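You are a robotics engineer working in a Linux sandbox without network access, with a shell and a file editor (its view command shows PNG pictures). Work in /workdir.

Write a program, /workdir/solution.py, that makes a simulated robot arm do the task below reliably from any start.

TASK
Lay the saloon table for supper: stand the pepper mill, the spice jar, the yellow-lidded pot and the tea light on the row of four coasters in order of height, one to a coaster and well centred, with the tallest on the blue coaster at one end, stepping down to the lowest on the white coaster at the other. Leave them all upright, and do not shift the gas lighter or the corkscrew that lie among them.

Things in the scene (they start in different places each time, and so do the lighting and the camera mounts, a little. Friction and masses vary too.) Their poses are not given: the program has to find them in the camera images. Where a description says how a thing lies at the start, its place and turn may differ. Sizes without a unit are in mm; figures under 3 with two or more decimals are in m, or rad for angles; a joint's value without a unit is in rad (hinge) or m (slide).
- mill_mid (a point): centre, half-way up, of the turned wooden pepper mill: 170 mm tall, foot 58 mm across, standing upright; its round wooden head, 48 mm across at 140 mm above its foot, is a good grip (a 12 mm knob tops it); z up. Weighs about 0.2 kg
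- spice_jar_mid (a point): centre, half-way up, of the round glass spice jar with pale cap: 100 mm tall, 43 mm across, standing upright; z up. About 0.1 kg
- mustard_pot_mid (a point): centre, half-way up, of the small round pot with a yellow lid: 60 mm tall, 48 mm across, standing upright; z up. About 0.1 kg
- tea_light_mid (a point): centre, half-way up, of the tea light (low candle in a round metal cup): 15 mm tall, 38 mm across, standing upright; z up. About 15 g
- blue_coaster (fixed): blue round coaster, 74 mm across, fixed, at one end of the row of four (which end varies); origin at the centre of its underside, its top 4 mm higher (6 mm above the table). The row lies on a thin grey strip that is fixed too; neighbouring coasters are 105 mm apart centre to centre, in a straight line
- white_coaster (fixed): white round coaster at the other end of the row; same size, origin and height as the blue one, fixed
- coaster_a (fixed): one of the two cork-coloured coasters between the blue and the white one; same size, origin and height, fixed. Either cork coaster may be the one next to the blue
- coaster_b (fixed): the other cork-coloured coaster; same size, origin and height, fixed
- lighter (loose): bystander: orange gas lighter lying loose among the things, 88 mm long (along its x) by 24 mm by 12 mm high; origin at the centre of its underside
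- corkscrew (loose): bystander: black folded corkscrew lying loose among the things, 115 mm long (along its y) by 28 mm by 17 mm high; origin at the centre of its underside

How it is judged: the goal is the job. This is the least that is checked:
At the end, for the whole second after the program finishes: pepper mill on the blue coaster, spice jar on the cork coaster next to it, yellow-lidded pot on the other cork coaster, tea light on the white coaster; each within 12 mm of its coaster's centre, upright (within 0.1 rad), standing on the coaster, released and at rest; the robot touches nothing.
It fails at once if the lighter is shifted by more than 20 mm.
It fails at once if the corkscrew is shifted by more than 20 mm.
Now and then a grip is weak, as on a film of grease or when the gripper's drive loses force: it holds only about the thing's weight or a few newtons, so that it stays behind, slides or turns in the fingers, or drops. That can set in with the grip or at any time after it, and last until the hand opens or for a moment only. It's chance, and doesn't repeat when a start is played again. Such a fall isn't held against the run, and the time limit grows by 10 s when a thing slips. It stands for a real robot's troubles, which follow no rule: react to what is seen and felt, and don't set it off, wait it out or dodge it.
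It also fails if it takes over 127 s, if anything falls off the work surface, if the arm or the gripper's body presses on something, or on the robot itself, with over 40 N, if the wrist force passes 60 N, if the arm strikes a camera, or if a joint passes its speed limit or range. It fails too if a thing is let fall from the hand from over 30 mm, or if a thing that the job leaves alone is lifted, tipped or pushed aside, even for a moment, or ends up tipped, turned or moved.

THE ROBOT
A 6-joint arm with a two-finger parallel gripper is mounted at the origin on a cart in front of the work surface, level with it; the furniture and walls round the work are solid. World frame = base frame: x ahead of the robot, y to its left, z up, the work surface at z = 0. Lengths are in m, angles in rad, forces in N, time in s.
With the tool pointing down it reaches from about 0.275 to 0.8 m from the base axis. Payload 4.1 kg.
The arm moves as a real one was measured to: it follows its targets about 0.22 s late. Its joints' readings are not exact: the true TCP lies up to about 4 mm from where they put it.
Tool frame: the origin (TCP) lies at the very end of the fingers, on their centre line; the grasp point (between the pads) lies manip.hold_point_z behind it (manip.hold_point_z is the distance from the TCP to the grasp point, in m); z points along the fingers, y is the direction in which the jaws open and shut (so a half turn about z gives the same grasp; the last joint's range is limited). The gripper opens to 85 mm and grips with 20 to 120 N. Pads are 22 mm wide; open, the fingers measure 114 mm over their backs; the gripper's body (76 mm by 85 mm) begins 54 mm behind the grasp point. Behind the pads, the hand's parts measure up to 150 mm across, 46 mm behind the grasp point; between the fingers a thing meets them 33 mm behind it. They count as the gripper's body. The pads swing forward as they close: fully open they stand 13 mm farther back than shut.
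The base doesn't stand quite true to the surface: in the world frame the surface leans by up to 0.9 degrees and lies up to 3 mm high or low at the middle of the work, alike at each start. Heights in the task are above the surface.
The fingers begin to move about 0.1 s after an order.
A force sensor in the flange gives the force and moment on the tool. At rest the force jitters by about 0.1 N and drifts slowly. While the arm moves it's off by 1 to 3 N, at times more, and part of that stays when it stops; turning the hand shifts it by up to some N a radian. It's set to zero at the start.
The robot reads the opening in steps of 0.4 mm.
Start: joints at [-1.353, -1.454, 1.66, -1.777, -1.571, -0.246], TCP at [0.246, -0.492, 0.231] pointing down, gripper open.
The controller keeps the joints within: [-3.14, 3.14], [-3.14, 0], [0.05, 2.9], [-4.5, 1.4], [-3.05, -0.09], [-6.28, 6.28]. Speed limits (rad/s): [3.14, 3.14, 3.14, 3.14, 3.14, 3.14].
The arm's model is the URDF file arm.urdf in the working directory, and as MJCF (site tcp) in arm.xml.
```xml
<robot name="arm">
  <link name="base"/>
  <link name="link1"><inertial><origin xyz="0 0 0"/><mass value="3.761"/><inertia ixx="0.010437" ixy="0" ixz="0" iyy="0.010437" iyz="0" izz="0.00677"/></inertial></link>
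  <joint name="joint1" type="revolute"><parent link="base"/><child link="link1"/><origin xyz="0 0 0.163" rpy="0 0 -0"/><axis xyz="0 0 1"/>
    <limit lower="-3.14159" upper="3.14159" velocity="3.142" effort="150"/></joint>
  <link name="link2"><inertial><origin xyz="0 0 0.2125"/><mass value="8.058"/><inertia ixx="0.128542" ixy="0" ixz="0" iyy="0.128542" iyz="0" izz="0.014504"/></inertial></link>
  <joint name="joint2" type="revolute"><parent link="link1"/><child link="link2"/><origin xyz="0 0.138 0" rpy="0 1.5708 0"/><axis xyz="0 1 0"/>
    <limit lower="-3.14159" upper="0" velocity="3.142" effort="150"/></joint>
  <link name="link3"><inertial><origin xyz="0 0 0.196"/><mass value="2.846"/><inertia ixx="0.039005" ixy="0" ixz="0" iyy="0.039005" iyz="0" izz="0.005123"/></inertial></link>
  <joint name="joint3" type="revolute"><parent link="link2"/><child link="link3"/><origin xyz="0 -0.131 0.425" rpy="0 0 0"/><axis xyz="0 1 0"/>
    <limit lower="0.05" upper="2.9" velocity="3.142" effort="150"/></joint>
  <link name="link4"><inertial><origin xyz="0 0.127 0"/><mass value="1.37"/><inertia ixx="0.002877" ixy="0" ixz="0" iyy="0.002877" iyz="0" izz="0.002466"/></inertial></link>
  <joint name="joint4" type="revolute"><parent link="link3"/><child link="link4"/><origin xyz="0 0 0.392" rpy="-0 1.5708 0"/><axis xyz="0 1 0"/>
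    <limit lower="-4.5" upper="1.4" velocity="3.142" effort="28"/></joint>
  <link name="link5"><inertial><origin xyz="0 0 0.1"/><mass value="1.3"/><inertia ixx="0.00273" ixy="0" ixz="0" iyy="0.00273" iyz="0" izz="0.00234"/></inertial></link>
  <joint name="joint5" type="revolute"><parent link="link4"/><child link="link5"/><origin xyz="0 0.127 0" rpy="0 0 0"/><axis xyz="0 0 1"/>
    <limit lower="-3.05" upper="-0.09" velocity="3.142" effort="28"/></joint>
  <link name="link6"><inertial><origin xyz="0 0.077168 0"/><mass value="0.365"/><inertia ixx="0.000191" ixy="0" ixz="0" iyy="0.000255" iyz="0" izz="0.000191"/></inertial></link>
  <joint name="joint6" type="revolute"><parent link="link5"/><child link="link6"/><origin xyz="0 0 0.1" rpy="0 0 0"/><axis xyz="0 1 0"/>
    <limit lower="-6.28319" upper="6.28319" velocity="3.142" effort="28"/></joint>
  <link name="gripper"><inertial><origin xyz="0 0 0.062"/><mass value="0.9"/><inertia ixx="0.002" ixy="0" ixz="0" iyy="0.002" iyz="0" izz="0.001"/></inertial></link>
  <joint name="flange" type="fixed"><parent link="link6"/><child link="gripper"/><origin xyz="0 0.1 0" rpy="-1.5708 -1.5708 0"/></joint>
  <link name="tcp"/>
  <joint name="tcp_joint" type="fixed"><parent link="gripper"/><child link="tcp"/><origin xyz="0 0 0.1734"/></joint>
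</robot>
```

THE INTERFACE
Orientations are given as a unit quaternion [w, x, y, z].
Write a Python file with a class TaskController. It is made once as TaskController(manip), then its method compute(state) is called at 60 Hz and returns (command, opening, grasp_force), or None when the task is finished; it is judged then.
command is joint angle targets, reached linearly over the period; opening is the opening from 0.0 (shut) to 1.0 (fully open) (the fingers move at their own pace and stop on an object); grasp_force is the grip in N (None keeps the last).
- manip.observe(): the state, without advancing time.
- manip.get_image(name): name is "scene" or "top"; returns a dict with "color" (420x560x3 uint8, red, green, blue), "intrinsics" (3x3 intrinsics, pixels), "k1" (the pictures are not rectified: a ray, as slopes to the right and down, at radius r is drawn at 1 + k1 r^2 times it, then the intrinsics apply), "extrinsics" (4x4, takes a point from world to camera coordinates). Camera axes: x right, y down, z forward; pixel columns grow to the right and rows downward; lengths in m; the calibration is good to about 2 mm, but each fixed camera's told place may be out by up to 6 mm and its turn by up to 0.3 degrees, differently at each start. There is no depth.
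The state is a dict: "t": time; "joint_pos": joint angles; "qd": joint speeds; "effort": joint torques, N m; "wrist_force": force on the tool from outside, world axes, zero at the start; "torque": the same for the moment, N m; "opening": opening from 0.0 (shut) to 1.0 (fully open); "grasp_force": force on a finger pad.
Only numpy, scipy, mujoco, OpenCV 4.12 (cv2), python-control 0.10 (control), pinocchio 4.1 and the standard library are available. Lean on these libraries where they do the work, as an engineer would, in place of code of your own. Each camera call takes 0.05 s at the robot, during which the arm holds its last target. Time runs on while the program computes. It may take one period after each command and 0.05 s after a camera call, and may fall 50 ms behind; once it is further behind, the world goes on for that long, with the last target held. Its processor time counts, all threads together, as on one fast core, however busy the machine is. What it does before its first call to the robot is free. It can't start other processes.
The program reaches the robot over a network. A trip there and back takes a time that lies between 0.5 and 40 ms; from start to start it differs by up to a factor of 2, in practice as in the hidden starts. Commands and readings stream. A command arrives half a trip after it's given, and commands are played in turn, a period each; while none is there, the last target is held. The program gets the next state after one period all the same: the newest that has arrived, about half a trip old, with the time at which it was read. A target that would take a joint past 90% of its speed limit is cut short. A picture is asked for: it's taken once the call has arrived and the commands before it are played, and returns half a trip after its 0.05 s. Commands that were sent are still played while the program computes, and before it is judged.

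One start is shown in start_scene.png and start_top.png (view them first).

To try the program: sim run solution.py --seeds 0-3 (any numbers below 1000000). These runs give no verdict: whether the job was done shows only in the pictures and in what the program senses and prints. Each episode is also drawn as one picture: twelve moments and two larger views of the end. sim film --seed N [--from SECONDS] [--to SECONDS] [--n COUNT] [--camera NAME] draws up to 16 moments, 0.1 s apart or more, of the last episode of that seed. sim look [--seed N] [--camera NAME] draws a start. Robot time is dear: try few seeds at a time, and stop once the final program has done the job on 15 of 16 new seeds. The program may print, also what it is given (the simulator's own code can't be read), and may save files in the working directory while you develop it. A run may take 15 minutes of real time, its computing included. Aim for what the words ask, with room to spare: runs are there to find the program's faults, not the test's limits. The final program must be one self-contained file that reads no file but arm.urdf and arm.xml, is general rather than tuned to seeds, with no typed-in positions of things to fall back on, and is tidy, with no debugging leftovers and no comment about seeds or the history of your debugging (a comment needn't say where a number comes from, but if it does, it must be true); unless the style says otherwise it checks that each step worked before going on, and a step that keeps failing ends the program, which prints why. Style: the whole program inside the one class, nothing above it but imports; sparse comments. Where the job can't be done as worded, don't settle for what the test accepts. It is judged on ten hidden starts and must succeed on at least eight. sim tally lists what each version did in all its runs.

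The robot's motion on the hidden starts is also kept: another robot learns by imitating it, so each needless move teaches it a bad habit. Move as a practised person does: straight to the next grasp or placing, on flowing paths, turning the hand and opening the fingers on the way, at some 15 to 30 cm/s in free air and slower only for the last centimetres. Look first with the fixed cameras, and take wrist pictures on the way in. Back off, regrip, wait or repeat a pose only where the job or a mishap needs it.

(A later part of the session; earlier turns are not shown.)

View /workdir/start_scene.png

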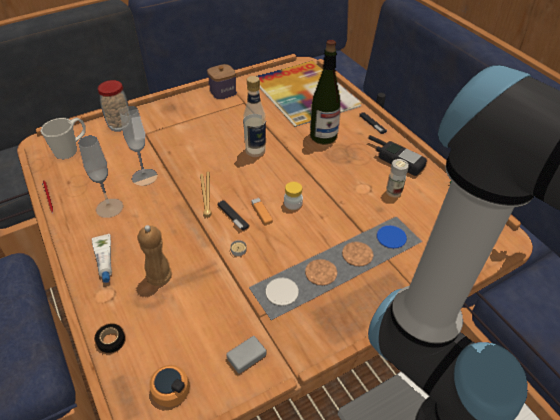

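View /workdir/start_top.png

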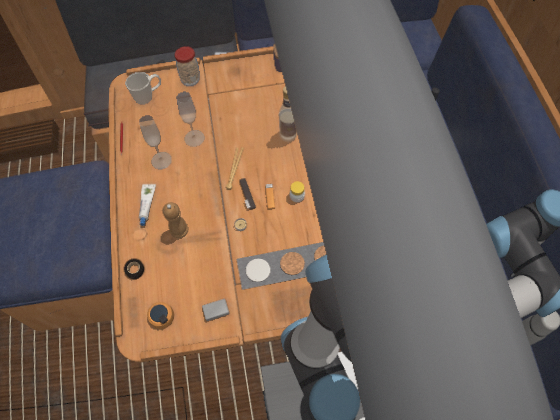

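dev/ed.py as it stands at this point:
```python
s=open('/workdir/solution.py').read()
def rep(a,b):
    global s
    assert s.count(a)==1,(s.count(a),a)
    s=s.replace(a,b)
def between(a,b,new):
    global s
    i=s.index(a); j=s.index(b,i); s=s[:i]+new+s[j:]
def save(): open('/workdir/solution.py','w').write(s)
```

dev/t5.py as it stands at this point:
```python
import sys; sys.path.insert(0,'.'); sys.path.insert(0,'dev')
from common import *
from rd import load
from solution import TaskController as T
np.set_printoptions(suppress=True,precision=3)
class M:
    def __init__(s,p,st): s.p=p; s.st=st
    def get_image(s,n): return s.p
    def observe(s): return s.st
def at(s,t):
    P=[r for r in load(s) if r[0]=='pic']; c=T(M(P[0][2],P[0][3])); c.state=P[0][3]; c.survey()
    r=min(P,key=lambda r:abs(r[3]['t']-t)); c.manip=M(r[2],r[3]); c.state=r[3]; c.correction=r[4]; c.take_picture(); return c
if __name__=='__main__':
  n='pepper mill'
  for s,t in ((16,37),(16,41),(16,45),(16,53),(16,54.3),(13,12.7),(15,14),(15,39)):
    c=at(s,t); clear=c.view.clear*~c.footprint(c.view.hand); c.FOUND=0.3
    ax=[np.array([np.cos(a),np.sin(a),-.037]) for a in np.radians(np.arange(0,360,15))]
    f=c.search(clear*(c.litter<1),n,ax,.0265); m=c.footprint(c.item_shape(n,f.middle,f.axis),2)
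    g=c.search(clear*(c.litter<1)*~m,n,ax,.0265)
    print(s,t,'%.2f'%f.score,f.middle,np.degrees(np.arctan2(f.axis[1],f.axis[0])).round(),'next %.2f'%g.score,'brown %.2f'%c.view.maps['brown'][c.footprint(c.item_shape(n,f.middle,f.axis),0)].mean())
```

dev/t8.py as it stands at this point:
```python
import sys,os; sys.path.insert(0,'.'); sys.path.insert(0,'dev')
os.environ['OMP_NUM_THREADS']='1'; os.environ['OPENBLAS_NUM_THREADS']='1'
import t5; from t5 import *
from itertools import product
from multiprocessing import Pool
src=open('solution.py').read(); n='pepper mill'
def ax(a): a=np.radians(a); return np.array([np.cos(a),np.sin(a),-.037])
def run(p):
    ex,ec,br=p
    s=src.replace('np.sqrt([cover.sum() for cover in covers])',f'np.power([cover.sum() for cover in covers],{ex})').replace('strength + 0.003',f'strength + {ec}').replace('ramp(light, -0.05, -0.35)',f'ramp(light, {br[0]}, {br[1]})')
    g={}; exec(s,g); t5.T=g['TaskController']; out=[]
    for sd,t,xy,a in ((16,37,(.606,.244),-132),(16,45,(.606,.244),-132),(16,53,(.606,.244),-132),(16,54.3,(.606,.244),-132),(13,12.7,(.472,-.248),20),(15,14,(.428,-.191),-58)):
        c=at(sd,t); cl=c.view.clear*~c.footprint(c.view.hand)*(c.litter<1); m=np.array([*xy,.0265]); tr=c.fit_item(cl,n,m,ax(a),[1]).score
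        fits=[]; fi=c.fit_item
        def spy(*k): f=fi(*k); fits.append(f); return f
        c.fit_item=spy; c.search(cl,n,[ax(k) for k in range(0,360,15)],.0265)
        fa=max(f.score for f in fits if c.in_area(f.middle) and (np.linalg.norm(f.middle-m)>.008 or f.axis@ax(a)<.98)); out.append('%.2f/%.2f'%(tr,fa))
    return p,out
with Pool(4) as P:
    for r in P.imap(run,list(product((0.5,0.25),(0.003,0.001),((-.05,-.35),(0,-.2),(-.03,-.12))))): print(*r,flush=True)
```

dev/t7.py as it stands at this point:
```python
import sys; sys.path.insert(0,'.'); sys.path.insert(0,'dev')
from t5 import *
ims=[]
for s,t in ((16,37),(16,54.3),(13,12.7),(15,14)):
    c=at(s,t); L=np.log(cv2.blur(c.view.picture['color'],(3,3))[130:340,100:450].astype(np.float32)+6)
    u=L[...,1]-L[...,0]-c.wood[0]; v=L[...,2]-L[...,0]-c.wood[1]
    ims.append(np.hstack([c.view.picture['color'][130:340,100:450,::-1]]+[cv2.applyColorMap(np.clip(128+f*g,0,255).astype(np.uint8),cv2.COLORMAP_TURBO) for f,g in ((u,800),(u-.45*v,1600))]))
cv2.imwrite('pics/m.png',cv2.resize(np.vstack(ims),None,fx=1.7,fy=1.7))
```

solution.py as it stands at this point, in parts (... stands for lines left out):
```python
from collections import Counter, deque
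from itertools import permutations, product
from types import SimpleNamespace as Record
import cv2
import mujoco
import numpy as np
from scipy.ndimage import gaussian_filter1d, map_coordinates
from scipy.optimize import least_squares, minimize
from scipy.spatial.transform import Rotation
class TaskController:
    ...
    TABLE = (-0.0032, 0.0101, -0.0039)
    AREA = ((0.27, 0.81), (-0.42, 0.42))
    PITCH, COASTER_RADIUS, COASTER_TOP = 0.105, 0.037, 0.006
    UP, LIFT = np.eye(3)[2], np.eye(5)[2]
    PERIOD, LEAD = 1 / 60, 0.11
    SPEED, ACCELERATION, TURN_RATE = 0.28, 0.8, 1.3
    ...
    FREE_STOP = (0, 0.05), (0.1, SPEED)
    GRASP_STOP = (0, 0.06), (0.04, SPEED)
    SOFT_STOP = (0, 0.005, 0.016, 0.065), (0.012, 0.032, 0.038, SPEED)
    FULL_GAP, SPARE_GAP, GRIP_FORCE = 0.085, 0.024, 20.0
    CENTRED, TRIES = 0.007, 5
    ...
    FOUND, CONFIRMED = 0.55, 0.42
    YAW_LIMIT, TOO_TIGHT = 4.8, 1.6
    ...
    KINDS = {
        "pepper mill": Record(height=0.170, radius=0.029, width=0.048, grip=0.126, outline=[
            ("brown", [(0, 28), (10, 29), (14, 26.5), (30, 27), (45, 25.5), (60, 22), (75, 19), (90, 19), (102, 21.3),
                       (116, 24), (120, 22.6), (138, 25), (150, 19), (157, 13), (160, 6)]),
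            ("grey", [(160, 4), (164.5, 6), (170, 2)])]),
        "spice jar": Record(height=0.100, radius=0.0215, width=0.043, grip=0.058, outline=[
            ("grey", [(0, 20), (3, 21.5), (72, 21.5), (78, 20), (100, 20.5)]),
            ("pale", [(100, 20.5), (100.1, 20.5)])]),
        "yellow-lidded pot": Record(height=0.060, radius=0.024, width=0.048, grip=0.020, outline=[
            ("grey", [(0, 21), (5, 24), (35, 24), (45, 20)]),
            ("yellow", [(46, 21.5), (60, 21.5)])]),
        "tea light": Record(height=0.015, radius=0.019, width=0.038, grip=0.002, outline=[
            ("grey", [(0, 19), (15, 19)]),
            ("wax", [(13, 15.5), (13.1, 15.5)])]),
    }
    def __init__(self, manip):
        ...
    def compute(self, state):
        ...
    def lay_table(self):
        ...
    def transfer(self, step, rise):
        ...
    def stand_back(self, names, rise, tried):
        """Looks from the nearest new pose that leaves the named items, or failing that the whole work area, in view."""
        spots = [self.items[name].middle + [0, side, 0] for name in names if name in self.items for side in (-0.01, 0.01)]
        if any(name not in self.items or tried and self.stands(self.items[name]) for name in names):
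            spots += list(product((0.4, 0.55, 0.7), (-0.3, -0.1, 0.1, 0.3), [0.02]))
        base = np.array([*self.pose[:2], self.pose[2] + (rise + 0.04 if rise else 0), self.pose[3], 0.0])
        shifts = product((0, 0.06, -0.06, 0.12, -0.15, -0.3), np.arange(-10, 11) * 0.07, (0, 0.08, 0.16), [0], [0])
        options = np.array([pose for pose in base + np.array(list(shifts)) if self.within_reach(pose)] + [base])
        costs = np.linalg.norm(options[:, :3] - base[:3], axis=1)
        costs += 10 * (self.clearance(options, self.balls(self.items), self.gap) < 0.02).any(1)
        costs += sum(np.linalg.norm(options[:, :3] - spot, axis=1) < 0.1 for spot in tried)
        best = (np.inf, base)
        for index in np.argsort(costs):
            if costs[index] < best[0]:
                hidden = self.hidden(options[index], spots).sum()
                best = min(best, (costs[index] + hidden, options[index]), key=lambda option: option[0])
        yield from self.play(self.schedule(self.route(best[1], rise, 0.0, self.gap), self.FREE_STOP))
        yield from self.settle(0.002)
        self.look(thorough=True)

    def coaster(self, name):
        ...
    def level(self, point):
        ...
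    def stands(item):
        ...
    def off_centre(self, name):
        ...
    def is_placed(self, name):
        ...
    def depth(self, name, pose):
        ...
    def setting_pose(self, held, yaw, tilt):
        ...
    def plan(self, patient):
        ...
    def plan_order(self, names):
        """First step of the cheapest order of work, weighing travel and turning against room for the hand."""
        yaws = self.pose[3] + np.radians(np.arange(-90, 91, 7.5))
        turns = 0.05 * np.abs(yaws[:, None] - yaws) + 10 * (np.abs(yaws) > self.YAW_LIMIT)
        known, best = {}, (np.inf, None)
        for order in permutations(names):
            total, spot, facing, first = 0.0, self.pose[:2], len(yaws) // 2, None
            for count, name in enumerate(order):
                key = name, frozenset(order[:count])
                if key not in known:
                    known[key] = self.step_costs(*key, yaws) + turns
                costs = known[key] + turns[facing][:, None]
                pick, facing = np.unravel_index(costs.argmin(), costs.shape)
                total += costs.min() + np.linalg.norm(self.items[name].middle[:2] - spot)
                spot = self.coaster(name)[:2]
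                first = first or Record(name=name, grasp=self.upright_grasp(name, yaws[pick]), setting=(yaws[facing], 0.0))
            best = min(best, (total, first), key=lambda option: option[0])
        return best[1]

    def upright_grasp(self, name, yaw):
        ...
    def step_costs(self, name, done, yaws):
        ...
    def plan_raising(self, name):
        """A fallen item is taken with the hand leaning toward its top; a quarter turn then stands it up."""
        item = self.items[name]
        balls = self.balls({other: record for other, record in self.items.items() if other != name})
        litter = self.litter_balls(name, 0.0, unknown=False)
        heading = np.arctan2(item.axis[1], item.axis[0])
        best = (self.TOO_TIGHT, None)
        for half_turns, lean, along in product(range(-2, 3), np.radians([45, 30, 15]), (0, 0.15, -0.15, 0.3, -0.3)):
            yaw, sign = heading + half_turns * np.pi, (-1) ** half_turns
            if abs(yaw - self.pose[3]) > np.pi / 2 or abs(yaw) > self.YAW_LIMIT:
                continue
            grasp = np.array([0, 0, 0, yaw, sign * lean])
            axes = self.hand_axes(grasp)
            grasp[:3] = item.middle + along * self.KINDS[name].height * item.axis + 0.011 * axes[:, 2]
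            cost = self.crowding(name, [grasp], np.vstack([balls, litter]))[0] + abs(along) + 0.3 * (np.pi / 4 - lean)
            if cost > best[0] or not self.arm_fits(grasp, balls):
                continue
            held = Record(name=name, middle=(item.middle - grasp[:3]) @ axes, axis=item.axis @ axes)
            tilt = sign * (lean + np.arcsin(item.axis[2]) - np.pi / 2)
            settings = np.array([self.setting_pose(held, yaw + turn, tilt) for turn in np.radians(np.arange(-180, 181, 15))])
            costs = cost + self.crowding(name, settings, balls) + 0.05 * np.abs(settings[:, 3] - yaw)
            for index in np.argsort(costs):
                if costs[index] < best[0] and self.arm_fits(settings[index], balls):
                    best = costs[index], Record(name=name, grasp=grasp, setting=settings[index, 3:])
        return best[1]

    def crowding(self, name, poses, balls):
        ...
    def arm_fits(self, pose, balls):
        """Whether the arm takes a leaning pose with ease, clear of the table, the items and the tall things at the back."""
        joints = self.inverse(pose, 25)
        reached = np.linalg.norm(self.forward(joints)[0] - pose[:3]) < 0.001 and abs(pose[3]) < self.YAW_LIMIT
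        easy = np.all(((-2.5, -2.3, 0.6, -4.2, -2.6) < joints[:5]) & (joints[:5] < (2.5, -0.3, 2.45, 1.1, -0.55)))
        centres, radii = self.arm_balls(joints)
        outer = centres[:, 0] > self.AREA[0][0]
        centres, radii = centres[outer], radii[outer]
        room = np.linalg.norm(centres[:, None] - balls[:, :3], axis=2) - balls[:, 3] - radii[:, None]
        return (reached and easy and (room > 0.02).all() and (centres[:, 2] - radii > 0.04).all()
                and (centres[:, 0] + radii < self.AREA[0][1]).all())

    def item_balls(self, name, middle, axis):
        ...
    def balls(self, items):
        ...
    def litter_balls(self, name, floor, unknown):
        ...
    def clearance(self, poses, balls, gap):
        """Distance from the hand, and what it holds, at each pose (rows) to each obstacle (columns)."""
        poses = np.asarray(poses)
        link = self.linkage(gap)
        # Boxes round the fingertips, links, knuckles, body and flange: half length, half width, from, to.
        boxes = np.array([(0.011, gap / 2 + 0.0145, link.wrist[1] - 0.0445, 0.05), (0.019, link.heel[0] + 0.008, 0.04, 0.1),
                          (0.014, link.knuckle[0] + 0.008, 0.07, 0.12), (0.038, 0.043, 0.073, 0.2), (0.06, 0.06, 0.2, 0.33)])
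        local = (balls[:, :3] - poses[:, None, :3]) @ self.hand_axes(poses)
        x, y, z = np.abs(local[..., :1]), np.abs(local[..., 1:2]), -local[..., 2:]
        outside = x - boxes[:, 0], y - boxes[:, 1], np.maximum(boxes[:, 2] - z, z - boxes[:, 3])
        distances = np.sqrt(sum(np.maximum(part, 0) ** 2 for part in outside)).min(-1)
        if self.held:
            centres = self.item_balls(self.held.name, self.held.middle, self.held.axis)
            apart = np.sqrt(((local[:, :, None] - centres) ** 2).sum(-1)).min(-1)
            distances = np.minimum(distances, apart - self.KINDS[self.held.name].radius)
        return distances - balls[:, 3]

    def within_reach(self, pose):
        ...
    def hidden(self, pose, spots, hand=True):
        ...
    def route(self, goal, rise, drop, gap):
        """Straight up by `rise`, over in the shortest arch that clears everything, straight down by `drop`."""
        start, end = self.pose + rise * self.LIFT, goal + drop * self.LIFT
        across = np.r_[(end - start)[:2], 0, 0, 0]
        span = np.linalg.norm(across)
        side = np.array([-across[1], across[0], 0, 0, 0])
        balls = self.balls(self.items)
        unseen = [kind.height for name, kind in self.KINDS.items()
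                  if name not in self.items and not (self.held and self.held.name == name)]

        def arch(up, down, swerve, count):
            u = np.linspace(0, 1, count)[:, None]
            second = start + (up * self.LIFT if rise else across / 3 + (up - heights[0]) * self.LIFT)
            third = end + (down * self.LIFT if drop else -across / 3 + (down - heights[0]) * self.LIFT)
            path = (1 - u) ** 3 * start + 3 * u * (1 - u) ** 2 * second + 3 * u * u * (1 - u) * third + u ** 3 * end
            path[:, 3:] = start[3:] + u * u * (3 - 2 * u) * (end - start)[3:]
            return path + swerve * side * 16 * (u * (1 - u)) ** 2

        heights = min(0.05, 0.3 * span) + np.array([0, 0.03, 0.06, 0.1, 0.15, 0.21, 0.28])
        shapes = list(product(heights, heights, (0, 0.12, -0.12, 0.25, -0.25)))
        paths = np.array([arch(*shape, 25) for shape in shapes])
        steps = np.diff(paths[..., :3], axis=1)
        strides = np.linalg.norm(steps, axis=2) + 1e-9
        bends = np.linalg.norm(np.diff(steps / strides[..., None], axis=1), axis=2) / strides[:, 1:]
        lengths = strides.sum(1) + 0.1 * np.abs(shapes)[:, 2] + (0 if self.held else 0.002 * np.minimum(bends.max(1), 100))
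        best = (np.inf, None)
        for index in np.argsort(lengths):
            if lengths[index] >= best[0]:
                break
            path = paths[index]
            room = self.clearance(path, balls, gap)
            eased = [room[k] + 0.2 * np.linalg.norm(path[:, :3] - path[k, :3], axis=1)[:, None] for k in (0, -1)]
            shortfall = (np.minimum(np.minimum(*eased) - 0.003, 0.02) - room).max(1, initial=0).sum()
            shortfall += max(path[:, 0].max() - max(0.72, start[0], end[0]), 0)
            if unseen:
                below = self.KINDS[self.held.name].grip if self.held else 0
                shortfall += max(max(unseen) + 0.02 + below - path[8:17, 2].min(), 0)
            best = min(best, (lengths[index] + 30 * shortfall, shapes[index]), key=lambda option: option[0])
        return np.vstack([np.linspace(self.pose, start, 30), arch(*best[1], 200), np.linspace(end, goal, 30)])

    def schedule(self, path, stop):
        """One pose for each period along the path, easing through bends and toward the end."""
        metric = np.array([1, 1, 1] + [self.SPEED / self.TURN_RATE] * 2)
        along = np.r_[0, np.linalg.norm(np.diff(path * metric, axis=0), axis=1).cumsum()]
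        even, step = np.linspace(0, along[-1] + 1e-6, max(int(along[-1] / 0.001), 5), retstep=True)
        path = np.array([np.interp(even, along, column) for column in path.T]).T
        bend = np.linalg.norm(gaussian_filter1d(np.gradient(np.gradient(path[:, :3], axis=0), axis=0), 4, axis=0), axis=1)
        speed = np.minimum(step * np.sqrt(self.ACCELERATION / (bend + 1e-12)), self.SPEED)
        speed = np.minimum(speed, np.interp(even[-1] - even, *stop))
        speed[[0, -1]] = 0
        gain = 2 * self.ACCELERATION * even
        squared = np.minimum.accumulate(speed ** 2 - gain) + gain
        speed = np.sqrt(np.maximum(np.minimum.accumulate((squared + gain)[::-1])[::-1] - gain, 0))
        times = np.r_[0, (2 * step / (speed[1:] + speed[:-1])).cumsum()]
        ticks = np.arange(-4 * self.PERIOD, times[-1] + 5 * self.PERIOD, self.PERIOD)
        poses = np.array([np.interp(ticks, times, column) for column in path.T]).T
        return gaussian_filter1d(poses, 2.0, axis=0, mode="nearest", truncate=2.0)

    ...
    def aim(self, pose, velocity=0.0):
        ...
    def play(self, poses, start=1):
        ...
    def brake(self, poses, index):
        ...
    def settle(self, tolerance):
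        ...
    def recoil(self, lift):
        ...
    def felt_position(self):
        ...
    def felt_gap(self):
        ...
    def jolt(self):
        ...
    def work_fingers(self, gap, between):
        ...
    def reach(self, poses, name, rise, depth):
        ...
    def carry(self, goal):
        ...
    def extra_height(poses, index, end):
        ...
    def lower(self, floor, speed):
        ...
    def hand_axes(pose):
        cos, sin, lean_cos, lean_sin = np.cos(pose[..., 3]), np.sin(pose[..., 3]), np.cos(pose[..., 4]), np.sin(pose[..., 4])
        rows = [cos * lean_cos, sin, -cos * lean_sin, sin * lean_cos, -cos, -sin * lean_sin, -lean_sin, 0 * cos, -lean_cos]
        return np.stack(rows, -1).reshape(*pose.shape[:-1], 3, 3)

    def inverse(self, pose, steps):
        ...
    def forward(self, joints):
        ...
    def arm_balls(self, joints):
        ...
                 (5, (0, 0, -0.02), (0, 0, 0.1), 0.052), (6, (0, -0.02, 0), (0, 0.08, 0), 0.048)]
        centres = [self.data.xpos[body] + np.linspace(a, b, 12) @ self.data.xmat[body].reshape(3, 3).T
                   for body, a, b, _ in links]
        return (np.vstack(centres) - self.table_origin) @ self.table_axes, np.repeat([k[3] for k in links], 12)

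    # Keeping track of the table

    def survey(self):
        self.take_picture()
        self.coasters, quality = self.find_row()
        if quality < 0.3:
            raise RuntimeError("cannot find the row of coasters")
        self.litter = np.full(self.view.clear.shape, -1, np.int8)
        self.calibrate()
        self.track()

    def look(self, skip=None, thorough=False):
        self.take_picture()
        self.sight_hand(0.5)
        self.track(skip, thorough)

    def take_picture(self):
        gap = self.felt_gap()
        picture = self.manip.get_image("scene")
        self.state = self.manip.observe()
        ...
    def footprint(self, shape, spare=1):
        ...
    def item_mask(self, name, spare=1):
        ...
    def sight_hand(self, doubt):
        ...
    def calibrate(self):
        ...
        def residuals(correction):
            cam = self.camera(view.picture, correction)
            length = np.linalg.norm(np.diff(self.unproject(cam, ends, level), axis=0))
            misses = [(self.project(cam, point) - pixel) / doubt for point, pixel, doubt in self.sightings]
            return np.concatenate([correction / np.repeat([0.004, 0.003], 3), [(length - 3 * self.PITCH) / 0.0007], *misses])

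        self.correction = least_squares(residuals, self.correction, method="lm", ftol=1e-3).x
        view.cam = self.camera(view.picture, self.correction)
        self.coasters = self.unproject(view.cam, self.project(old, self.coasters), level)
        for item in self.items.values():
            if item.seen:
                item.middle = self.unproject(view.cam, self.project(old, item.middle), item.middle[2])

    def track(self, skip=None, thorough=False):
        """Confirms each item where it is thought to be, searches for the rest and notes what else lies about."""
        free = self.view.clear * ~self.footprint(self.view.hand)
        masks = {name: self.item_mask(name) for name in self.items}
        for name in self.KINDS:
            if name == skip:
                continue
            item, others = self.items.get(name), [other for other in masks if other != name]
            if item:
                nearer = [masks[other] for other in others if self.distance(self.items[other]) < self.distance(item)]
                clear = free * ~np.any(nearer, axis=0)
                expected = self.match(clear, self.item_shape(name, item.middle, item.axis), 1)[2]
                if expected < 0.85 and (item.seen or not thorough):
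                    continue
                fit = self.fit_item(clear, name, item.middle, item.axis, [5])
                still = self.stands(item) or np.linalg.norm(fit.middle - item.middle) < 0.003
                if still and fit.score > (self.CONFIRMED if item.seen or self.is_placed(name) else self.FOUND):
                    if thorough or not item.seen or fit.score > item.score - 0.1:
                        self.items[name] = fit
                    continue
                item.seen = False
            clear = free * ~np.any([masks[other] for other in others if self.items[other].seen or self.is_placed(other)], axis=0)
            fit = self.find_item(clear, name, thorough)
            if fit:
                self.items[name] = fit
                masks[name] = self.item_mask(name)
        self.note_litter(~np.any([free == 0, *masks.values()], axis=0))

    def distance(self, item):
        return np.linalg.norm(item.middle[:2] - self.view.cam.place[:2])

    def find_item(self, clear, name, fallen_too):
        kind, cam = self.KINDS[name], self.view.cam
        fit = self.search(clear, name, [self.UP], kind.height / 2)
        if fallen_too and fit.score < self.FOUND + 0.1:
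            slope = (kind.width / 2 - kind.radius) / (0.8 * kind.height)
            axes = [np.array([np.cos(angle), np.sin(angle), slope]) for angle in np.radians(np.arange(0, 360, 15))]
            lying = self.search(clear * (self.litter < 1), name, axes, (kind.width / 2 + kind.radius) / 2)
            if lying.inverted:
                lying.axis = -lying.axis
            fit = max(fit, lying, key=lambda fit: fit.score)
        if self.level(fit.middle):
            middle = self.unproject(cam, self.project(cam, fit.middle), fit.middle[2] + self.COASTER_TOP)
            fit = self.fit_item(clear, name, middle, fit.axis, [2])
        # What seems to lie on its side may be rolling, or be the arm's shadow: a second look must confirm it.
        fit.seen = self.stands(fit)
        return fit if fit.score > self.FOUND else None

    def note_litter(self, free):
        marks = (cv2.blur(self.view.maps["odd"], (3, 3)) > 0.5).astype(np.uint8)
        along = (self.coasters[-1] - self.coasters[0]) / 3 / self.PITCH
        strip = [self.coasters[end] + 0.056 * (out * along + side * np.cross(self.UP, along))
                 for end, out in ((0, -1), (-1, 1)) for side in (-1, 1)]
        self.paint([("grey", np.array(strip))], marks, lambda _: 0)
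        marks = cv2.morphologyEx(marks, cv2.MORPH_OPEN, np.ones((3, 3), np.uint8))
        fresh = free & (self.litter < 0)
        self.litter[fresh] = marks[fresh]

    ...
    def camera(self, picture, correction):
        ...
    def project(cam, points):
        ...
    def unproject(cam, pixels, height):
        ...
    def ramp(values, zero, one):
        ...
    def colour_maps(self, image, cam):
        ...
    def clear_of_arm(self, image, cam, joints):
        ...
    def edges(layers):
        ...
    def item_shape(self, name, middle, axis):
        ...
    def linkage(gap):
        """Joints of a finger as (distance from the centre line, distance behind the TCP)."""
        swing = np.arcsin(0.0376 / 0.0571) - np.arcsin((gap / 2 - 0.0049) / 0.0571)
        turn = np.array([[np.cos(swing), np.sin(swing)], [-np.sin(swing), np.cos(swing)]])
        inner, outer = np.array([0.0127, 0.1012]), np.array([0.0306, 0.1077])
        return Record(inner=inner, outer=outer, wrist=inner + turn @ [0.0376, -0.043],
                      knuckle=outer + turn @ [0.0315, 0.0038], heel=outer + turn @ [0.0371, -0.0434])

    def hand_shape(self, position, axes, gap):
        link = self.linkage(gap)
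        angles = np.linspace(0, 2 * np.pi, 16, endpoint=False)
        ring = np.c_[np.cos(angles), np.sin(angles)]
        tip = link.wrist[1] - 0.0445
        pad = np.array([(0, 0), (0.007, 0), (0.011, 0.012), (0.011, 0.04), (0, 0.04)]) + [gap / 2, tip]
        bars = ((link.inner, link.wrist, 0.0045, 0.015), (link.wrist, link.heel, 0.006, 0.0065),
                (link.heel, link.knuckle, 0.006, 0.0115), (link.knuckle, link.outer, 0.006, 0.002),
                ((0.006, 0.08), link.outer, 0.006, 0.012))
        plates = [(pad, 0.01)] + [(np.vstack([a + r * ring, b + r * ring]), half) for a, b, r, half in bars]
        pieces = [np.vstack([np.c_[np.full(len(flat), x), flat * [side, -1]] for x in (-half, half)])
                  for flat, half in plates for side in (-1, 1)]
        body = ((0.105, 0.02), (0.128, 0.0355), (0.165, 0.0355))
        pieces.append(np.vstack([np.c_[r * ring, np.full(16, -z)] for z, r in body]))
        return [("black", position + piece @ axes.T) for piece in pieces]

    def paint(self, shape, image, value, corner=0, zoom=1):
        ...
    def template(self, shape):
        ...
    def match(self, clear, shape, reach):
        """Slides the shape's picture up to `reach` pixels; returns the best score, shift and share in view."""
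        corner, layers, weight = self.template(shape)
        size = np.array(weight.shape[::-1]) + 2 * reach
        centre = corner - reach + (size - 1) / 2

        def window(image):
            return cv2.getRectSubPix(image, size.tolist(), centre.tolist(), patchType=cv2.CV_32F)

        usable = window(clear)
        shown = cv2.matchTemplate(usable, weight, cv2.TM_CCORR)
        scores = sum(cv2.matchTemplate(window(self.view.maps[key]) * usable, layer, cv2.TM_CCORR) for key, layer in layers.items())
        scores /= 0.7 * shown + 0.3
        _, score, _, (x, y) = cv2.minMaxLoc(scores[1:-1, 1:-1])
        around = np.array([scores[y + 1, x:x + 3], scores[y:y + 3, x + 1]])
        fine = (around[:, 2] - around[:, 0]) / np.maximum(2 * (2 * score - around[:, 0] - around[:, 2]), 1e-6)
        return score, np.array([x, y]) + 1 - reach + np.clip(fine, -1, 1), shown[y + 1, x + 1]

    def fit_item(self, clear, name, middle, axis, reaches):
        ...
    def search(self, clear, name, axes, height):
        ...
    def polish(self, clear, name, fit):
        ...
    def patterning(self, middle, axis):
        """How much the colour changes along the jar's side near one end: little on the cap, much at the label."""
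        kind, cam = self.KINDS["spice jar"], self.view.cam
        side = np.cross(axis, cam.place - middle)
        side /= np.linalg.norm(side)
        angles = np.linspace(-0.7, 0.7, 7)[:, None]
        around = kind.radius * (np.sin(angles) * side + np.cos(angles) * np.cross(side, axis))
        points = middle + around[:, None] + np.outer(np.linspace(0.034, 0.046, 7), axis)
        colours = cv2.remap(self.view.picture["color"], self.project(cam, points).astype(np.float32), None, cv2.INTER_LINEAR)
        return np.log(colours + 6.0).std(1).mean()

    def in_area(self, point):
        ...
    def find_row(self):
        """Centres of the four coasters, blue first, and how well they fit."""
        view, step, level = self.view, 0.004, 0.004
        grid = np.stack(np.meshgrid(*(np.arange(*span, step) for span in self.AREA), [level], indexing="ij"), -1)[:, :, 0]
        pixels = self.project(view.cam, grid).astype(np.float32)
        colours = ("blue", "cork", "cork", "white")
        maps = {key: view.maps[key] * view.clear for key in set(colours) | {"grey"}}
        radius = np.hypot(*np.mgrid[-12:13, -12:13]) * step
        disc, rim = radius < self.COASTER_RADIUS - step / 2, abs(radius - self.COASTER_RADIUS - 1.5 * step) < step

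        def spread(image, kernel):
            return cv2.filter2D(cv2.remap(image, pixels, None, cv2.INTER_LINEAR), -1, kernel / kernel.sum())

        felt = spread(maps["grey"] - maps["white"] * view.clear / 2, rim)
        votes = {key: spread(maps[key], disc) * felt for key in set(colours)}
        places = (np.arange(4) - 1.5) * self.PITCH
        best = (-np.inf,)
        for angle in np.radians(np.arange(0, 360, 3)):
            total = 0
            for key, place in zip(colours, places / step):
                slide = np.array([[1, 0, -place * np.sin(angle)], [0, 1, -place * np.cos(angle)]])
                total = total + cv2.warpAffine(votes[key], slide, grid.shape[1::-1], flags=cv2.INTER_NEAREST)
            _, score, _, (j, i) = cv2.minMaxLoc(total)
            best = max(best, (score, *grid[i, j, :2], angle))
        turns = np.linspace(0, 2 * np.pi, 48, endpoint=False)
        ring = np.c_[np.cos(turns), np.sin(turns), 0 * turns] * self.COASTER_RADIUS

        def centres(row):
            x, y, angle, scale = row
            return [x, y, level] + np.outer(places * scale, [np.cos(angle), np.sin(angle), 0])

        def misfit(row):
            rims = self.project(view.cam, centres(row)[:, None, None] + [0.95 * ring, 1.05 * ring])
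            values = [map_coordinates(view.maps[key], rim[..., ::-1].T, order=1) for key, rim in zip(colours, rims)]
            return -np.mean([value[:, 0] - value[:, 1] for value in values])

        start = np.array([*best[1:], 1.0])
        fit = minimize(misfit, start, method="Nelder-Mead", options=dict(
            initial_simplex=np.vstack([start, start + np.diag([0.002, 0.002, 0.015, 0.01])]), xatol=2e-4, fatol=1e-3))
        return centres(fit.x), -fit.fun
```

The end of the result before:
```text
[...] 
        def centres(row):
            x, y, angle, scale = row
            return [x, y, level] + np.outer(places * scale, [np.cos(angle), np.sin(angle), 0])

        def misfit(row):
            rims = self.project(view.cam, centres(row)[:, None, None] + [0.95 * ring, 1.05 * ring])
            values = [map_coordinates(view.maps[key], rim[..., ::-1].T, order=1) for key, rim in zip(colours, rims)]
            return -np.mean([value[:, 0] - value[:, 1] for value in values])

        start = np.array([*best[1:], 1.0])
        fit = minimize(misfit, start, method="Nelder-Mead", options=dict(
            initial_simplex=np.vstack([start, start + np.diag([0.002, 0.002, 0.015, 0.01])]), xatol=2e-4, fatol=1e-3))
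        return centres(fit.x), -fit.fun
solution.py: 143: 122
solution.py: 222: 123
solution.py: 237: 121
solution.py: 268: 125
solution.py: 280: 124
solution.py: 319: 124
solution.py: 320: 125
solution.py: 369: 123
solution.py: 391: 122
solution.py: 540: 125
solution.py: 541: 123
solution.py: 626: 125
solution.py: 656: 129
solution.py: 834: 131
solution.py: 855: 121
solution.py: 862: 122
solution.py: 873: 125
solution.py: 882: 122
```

```bash
cd /workdir; python3 - <<'E'
import sys,re; sys.path.insert(0,'dev')
import ed
from ed import *
between("    def survey(","    def look(",'''    def survey(self):
        self.take_picture()
        self.coasters, quality = self.find_row()
        if quality < 0.3:
            raise RuntimeError("cannot find the row of coasters")
        self.litter = np.full(self.view.clear.shape, -1, np.int8)
        self.calibrate()
        # The second pass knows which item hides which.
        self.track()
        self.track()
        self.note_litter()

''')
rep("""        self.track(skip, thorough)
""","""        self.track(skip, thorough)
        self.note_litter()
""")
between("    def track(","    def find_item(",'''    def track(self, skip=None, thorough=False):
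        """Confirms each item where it is thought to be and searches for the rest."""
        free = self.view.clear * ~self.footprint(self.view.hand)
        for name in self.KINDS:
            item = self.items.get(name)
            if name == skip or item and self.confirm(free, name, thorough):
                continue
            if item:
                item.seen = False
            fit = self.find_item(self.unobstructed(free, name), name, thorough) or self.find_in_front(free, name)
            if fit:
                self.items[name] = fit

    def neighbours(self, name):
        return [other for other, item in self.items.items() if other != name and (item.seen or self.is_placed(other))]

    def unobstructed(self, free, name, middle=None):
        """The free pixels less those of the other items: all of them, or the ones in front of `middle`."""
        eye = self.view.cam.place[:2]
        limit = np.inf if middle is None else np.linalg.norm(middle[:2] - eye)
        nearer = [other for other in self.neighbours(name) if np.linalg.norm(self.items[other].middle[:2] - eye) < limit]
        return free * ~np.any([self.item_mask(other) for other in nearer], axis=0)

    def confirm(self, free, name, thorough):
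        """False if an item's place is in view and it is not there."""
        item = self.items[name]
        clear = self.unobstructed(free, name, item.middle)
        in_view = self.match(clear, self.item_shape(name, item.middle, item.axis), 1)[2]
        if in_view < 0.85 and (item.seen or not thorough):
            return True
        fit = self.fit_item(clear, name, item.middle, item.axis, [5])
        rolling = not self.stands(item) and np.linalg.norm(fit.middle - item.middle) > 0.003
        if rolling or fit.score < (self.CONFIRMED if item.seen or self.is_placed(name) else self.FOUND):
            return False
        if thorough or not item.seen or fit.score > item.score - 0.1:
            self.items[name] = fit
        return True

    def find_in_front(self, free, name):
        """Finds an item that overlaps another in the picture by standing in front of it."""
        fit = self.search(free, name, [self.UP], self.KINDS[name].height / 2)
        fit = self.fit_item(self.unobstructed(free, name, fit.middle), name, fit.middle, fit.axis, [2])
        balls = self.balls({other: self.items[other] for other in self.neighbours(name)})
        apart = np.linalg.norm(balls[:, :2] - fit.middle[:2], axis=1) > balls[:, 3] + self.KINDS[name].radius
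        return fit if fit.score > self.FOUND and apart.all() else None

''')
rep("""    def note_litter(self, free):
""","""    def note_litter(self):
        \"\"\"Marks what is neither table nor item, wherever the table shows for the first time.\"\"\"
""")
rep("""        fresh = free & (self.litter < 0)
""","""        covered = np.any([self.footprint(self.view.hand), *map(self.item_mask, self.items)], axis=0)
        fresh = (self.view.clear > 0) & ~covered & (self.litter < 0)
""")
rep("""        cos, sin, lean_cos, lean_sin = np.cos(pose[..., 3]), np.sin(pose[..., 3]), np.cos(pose[..., 4]), np.sin(pose[..., 4])
        rows = [cos * lean_cos, sin, -cos * lean_sin, sin * lean_cos, -cos, -sin * lean_sin, -lean_sin, 0 * cos, -lean_cos]
""","""        cos, sin = np.cos(pose[..., 3]), np.sin(pose[..., 3])
        plumb, lean = np.cos(pose[..., 4]), np.sin(pose[..., 4])
        rows = [cos * plumb, sin, -cos * lean, sin * plumb, -cos, -sin * lean, -lean, 0 * cos, -plumb]
""")
rep("""            return np.concatenate([correction / np.repeat([0.004, 0.003], 3), [(length - 3 * self.PITCH) / 0.0007], *misses])
""","""            prior = correction / np.repeat([0.004, 0.003], 3)
            return np.concatenate([prior, [(length - 3 * self.PITCH) / 0.0007], *misses])
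""")
rep("for key, layer in layers.items())","for key, layer in layers.items())") 
rep("cv2.TM_CCORR) for key, layer","cv2.TM_CCORR)\n                     for key, layer")
rep("""        grid = np.stack(np.meshgrid(*(np.arange(*span, step) for span in self.AREA), [level], indexing="ij"), -1)[:, :, 0]
""","""        xs, ys = np.meshgrid(*(np.arange(*span, step) for span in self.AREA), indexing="ij")
        grid = np.dstack([xs, ys, np.full(xs.shape, level)])
""")
rep("""        felt = spread(maps["grey"] - maps["white"] * view.clear / 2, rim)
        votes = {key: spread(maps[key], disc) * felt for key in set(colours)}""","""        on_strip = spread(maps["grey"] - maps["white"] / 2, rim)
        votes = {key: spread(maps[key], disc) * on_strip for key in set(colours)}""")
rep("""        colours = cv2.remap(self.view.picture["color"], self.project(cam, points).astype(np.float32), None, cv2.INTER_LINEAR)
""","""        pixels = self.project(cam, points).astype(np.float32)
        colours = cv2.remap(self.view.picture["color"], pixels, None, cv2.INTER_LINEAR)
""")
rep("""        boxes = np.array([(0.011, gap / 2 + 0.0145, link.wrist[1] - 0.0445, 0.05), (0.019, link.heel[0] + 0.008, 0.04, 0.1),
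                          (0.014, link.knuckle[0] + 0.008, 0.07, 0.12), (0.038, 0.043, 0.073, 0.2), (0.06, 0.06, 0.2, 0.33)])
""","""        boxes = np.array([(0.011, gap / 2 + 0.0145, link.tip, 0.05), (0.019, link.heel[0] + 0.008, 0.04, 0.1),
                          (0.014, link.knuckle[0] + 0.008, 0.07, 0.12), (0.038, 0.043, 0.073, 0.2),
                          (0.06, 0.06, 0.2, 0.33)])
""")
rep("""        return Record(inner=inner, outer=outer, wrist=inner + turn @ [0.0376, -0.043],
""","""        wrist = inner + turn @ [0.0376, -0.043]
        return Record(inner=inner, outer=outer, wrist=wrist, tip=wrist[1] - 0.0445,
""")
rep("        tip = link.wrist[1] - 0.0445\n","")
rep("[gap / 2, tip]","[gap / 2, link.tip]")
rep("""        lengths = strides.sum(1) + 0.1 * np.abs(shapes)[:, 2] + (0 if self.held else 0.002 * np.minimum(bends.max(1), 100))
""","""        lengths = strides.sum(1) + 0.1 * np.abs(shapes)[:, 2]
        if not self.held:
            lengths += 0.002 * np.minimum(bends.max(1), 100)
""")
rep("""        bend = np.linalg.norm(gaussian_filter1d(np.gradient(np.gradient(path[:, :3], axis=0), axis=0), 4, axis=0), axis=1)
""","""        turning = np.gradient(np.gradient(path[:, :3], axis=0), axis=0)
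        bend = np.linalg.norm(gaussian_filter1d(turning, 4, axis=0), axis=1)
""")
rep("""            settings = np.array([self.setting_pose(held, yaw + turn, tilt) for turn in np.radians(np.arange(-180, 181, 15))])
""","""            turns = np.radians(np.arange(-180, 181, 15))
            settings = np.array([self.setting_pose(held, yaw + turn, tilt) for turn in turns])
""")
rep("0.05 * np.abs(settings[:, 3] - yaw)","0.05 * np.abs(turns)")
rep("first = first or Record(name=name, grasp=self.upright_grasp(name, yaws[pick]), setting=(yaws[facing], 0.0))","first = first or Record(name=name, grasp=self.upright_grasp(name, yaws[pick]), setting=(yaws[facing], 0))")
rep('"""Whether the arm takes a leaning pose with ease, clear of the table, the items and the tall things at the back."""','"""Whether the arm takes a leaning pose with ease, clear of the table, the items and the table\'s far end."""')
rep('"""Looks from the nearest new pose that leaves the named items, or failing that the whole work area, in view."""','"""Looks from the nearest new pose that leaves the named items, or if need be the whole area, in view."""')
rep("""        spots = [self.items[name].middle + [0, side, 0] for name in names if name in self.items for side in (-0.01, 0.01)]
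""","""        spots = [self.items[name].middle + [0, side, 0]
                 for name in names if name in self.items for side in (-0.01, 0.01)]
""")
save()
E
python3 dev/dry.py | cut -c1-170 | sed -n '3p;7p;11p;22p'
mkdir -p looks; time (for s in $(seq 100 219); do p=$(sim look --seed $s | awk '{print $2}'); mv $p looks/$s.png; done); ls looks | wc -l
```

```bash
cd /workdir; cat > dev/t10.py <<'E'
import sys,os; sys.path.insert(0,'.'); sys.path.insert(0,'dev')
os.environ['OMP_NUM_THREADS']='1'; os.environ['OPENBLAS_NUM_THREADS']='1'
from t5 import *
from multiprocessing import Pool
from types import SimpleNamespace as R
ref=pickle.load(open('data/s010.pkl','rb')); sift=cv2.SIFT_create(contrastThreshold=0.01)
g=lambda im:cv2.cvtColor(im,cv2.COLOR_RGB2GRAY)
k0,d0=sift.detectAndCompute(g(ref['scene']['color']),None); uv0=np.array([k.pt for k in k0]); P0=back(ref['scene'],uv0,0.006)
def run(s):
    im=cv2.imread(f'looks/{s}.png')[...,::-1].copy(); k,d=sift.detectAndCompute(g(im),None)
    m=[a for a,b in cv2.BFMatcher().knnMatch(d0,d,2) if a.distance<.8*b.distance and .2<P0[a.queryIdx,0]<1.25 and abs(P0[a.queryIdx,1])<.55]
    ok,rv,tv,inl=cv2.solvePnPRansac(P0[[a.queryIdx for a in m]],np.array([k[a.trainIdx].pt for a in m]),ref['scene']['intrinsics'],np.array([ref['scene']['k1'],0,0,0]),reprojectionError=1.2,iterationsCount=500)
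    E=np.eye(4); E[:3,:3]=cv2.Rodrigues(rv)[0]; E[:3,3]=tv.ravel()
    c=T(M(dict(ref['scene'],color=im,extrinsics=E),ref['state'])); c.compute(ref['state'])
    q=c.find_row()[1]; sc={n[:3]:(round(float(i.score),2),round(float(i.shown),1)) for n,i in c.items.items()}
    o=im[...,::-1].copy(); o[c.litter>0]=o[c.litter>0]//2+np.array([127,0,127],np.uint8)
    for n,i in c.items.items(): cv2.putText(o,n[0],c.project(c.view.cam,i.middle).round().astype(int).tolist(),0,.5,(0,255,0))
    for p in c.project(c.view.cam,c.coasters): cv2.circle(o,p.round().astype(int).tolist(),2,(0,255,0),-1)
    cv2.putText(o,str(s),(95,130),0,.6,(255,255,255)); worst=1; wp=1; rise=0; lit=1
    while (st:=c.plan(True)):
        k=c.KINDS[st.name]; dep=c.depth(st.name,st.grasp); w=k.width+.024
        P=c.schedule(c.route(st.grasp,rise,dep,w),c.GRASP_STOP); c.pose=st.grasp
        lit=min(lit,c.clearance([st.grasp],c.litter_balls(st.name,k.grip,False),w).min(initial=1))
        del c.items[st.name]; B=c.balls(c.items)
        worst=min(worst,c.clearance([st.grasp],B,w).min(initial=1)); wp=min(wp,c.clearance(P[len(P)//2:],B,w).min(initial=1))
        c.held=R(name=st.name,middle=np.array([0,0,k.grip-k.height/2]),axis=-c.UP); gl=c.setting_pose(c.held,*st.setting)
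        Q=c.schedule(c.route(gl,max(k.height-k.grip-.01,.02),.02,k.width),c.SOFT_STOP); wp=min(wp,c.clearance(Q,B,k.width).min(initial=1)); c.pose=gl; c.held=None; c.sightings=[1]
        worst=min(worst,c.clearance([gl],B,w).min(initial=1)); c.items[st.name]=R(middle=c.coaster(st.name)+c.UP*k.height/2,axis=c.UP,seen=True,shown=1); rise=dep
    return s,q,sc,worst,wp,lit,o[110:350,90:490]
with Pool(4) as P: O=P.map(run,range(100,220))
bad=[o for o in O if o[1]<.55 or len(o[2])<4 or min(v[0] for v in o[2].values())<.64 or min(o[3:5])<.012 or o[5]<.01]
for o in bad: print(o[0],round(o[1],2),o[2],np.round(np.array(o[3:6])*1000))
print('row',min(o[1] for o in O),'clear',np.min([o[3:6] for o in O],0))
ims=[o[6] for o in bad][:20]
while len(ims)%4: ims.append(ims[0]*0)
cv2.imwrite('pics/m.png',np.vstack([np.hstack(ims[i:i+4]) for i in range(0,len(ims),4)]))
E
python3 dev/t10.py
```

```text
002 0.41 0.009 pep y-1.1/-1.1 T3.6/3.0 c32/29 h61 | tea y-1.1/-1.1 T2.2/2.4 c-29/47 h61 | yel y-1.1/-1.1 T1.7/2.0 c-14/55 h60 | spi y-1.5/-1.5 T2.3/2.9 c-24/21 h103
006 0.44 0.009 tea y-1.8/-1.8 T3.6/2.5 c23/23 h94 | pep y-1.8/-1.8 T2.2/2.9 c-14/105 h94 | spi y-1.8/-1.8 T2.0/2.3 c-29/22 h94
010 0.44 0.010 yel y-1.1/-1.1 T3.2/1.9 c43/38 h55 | pep y-1.1/-1.1 T2.3/3.2 c-24/22 h94 | spi y-1.1/-1.1 T2.1/2.2 c-29/27 h61 | tea y-0.7/-0.7 T2.3/2.1 c-22/37 h60
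021 0.40 0.009 spi y-1.1/-1.1 T3.2/1.9 c205/239 h52 | yel y-1.1/-1.1 T2.4/3.2 c-22/20 h152 | pep y-1.1/-1.1 T2.6/3.6 c-24/19 h125
120

real	4m4.862s
user	0m3.536s
sys	0m1.049s
```

```text
Still running in the background as job /tmp/bash_jobs.1000/fc05afd73767 (pid 4162).
```

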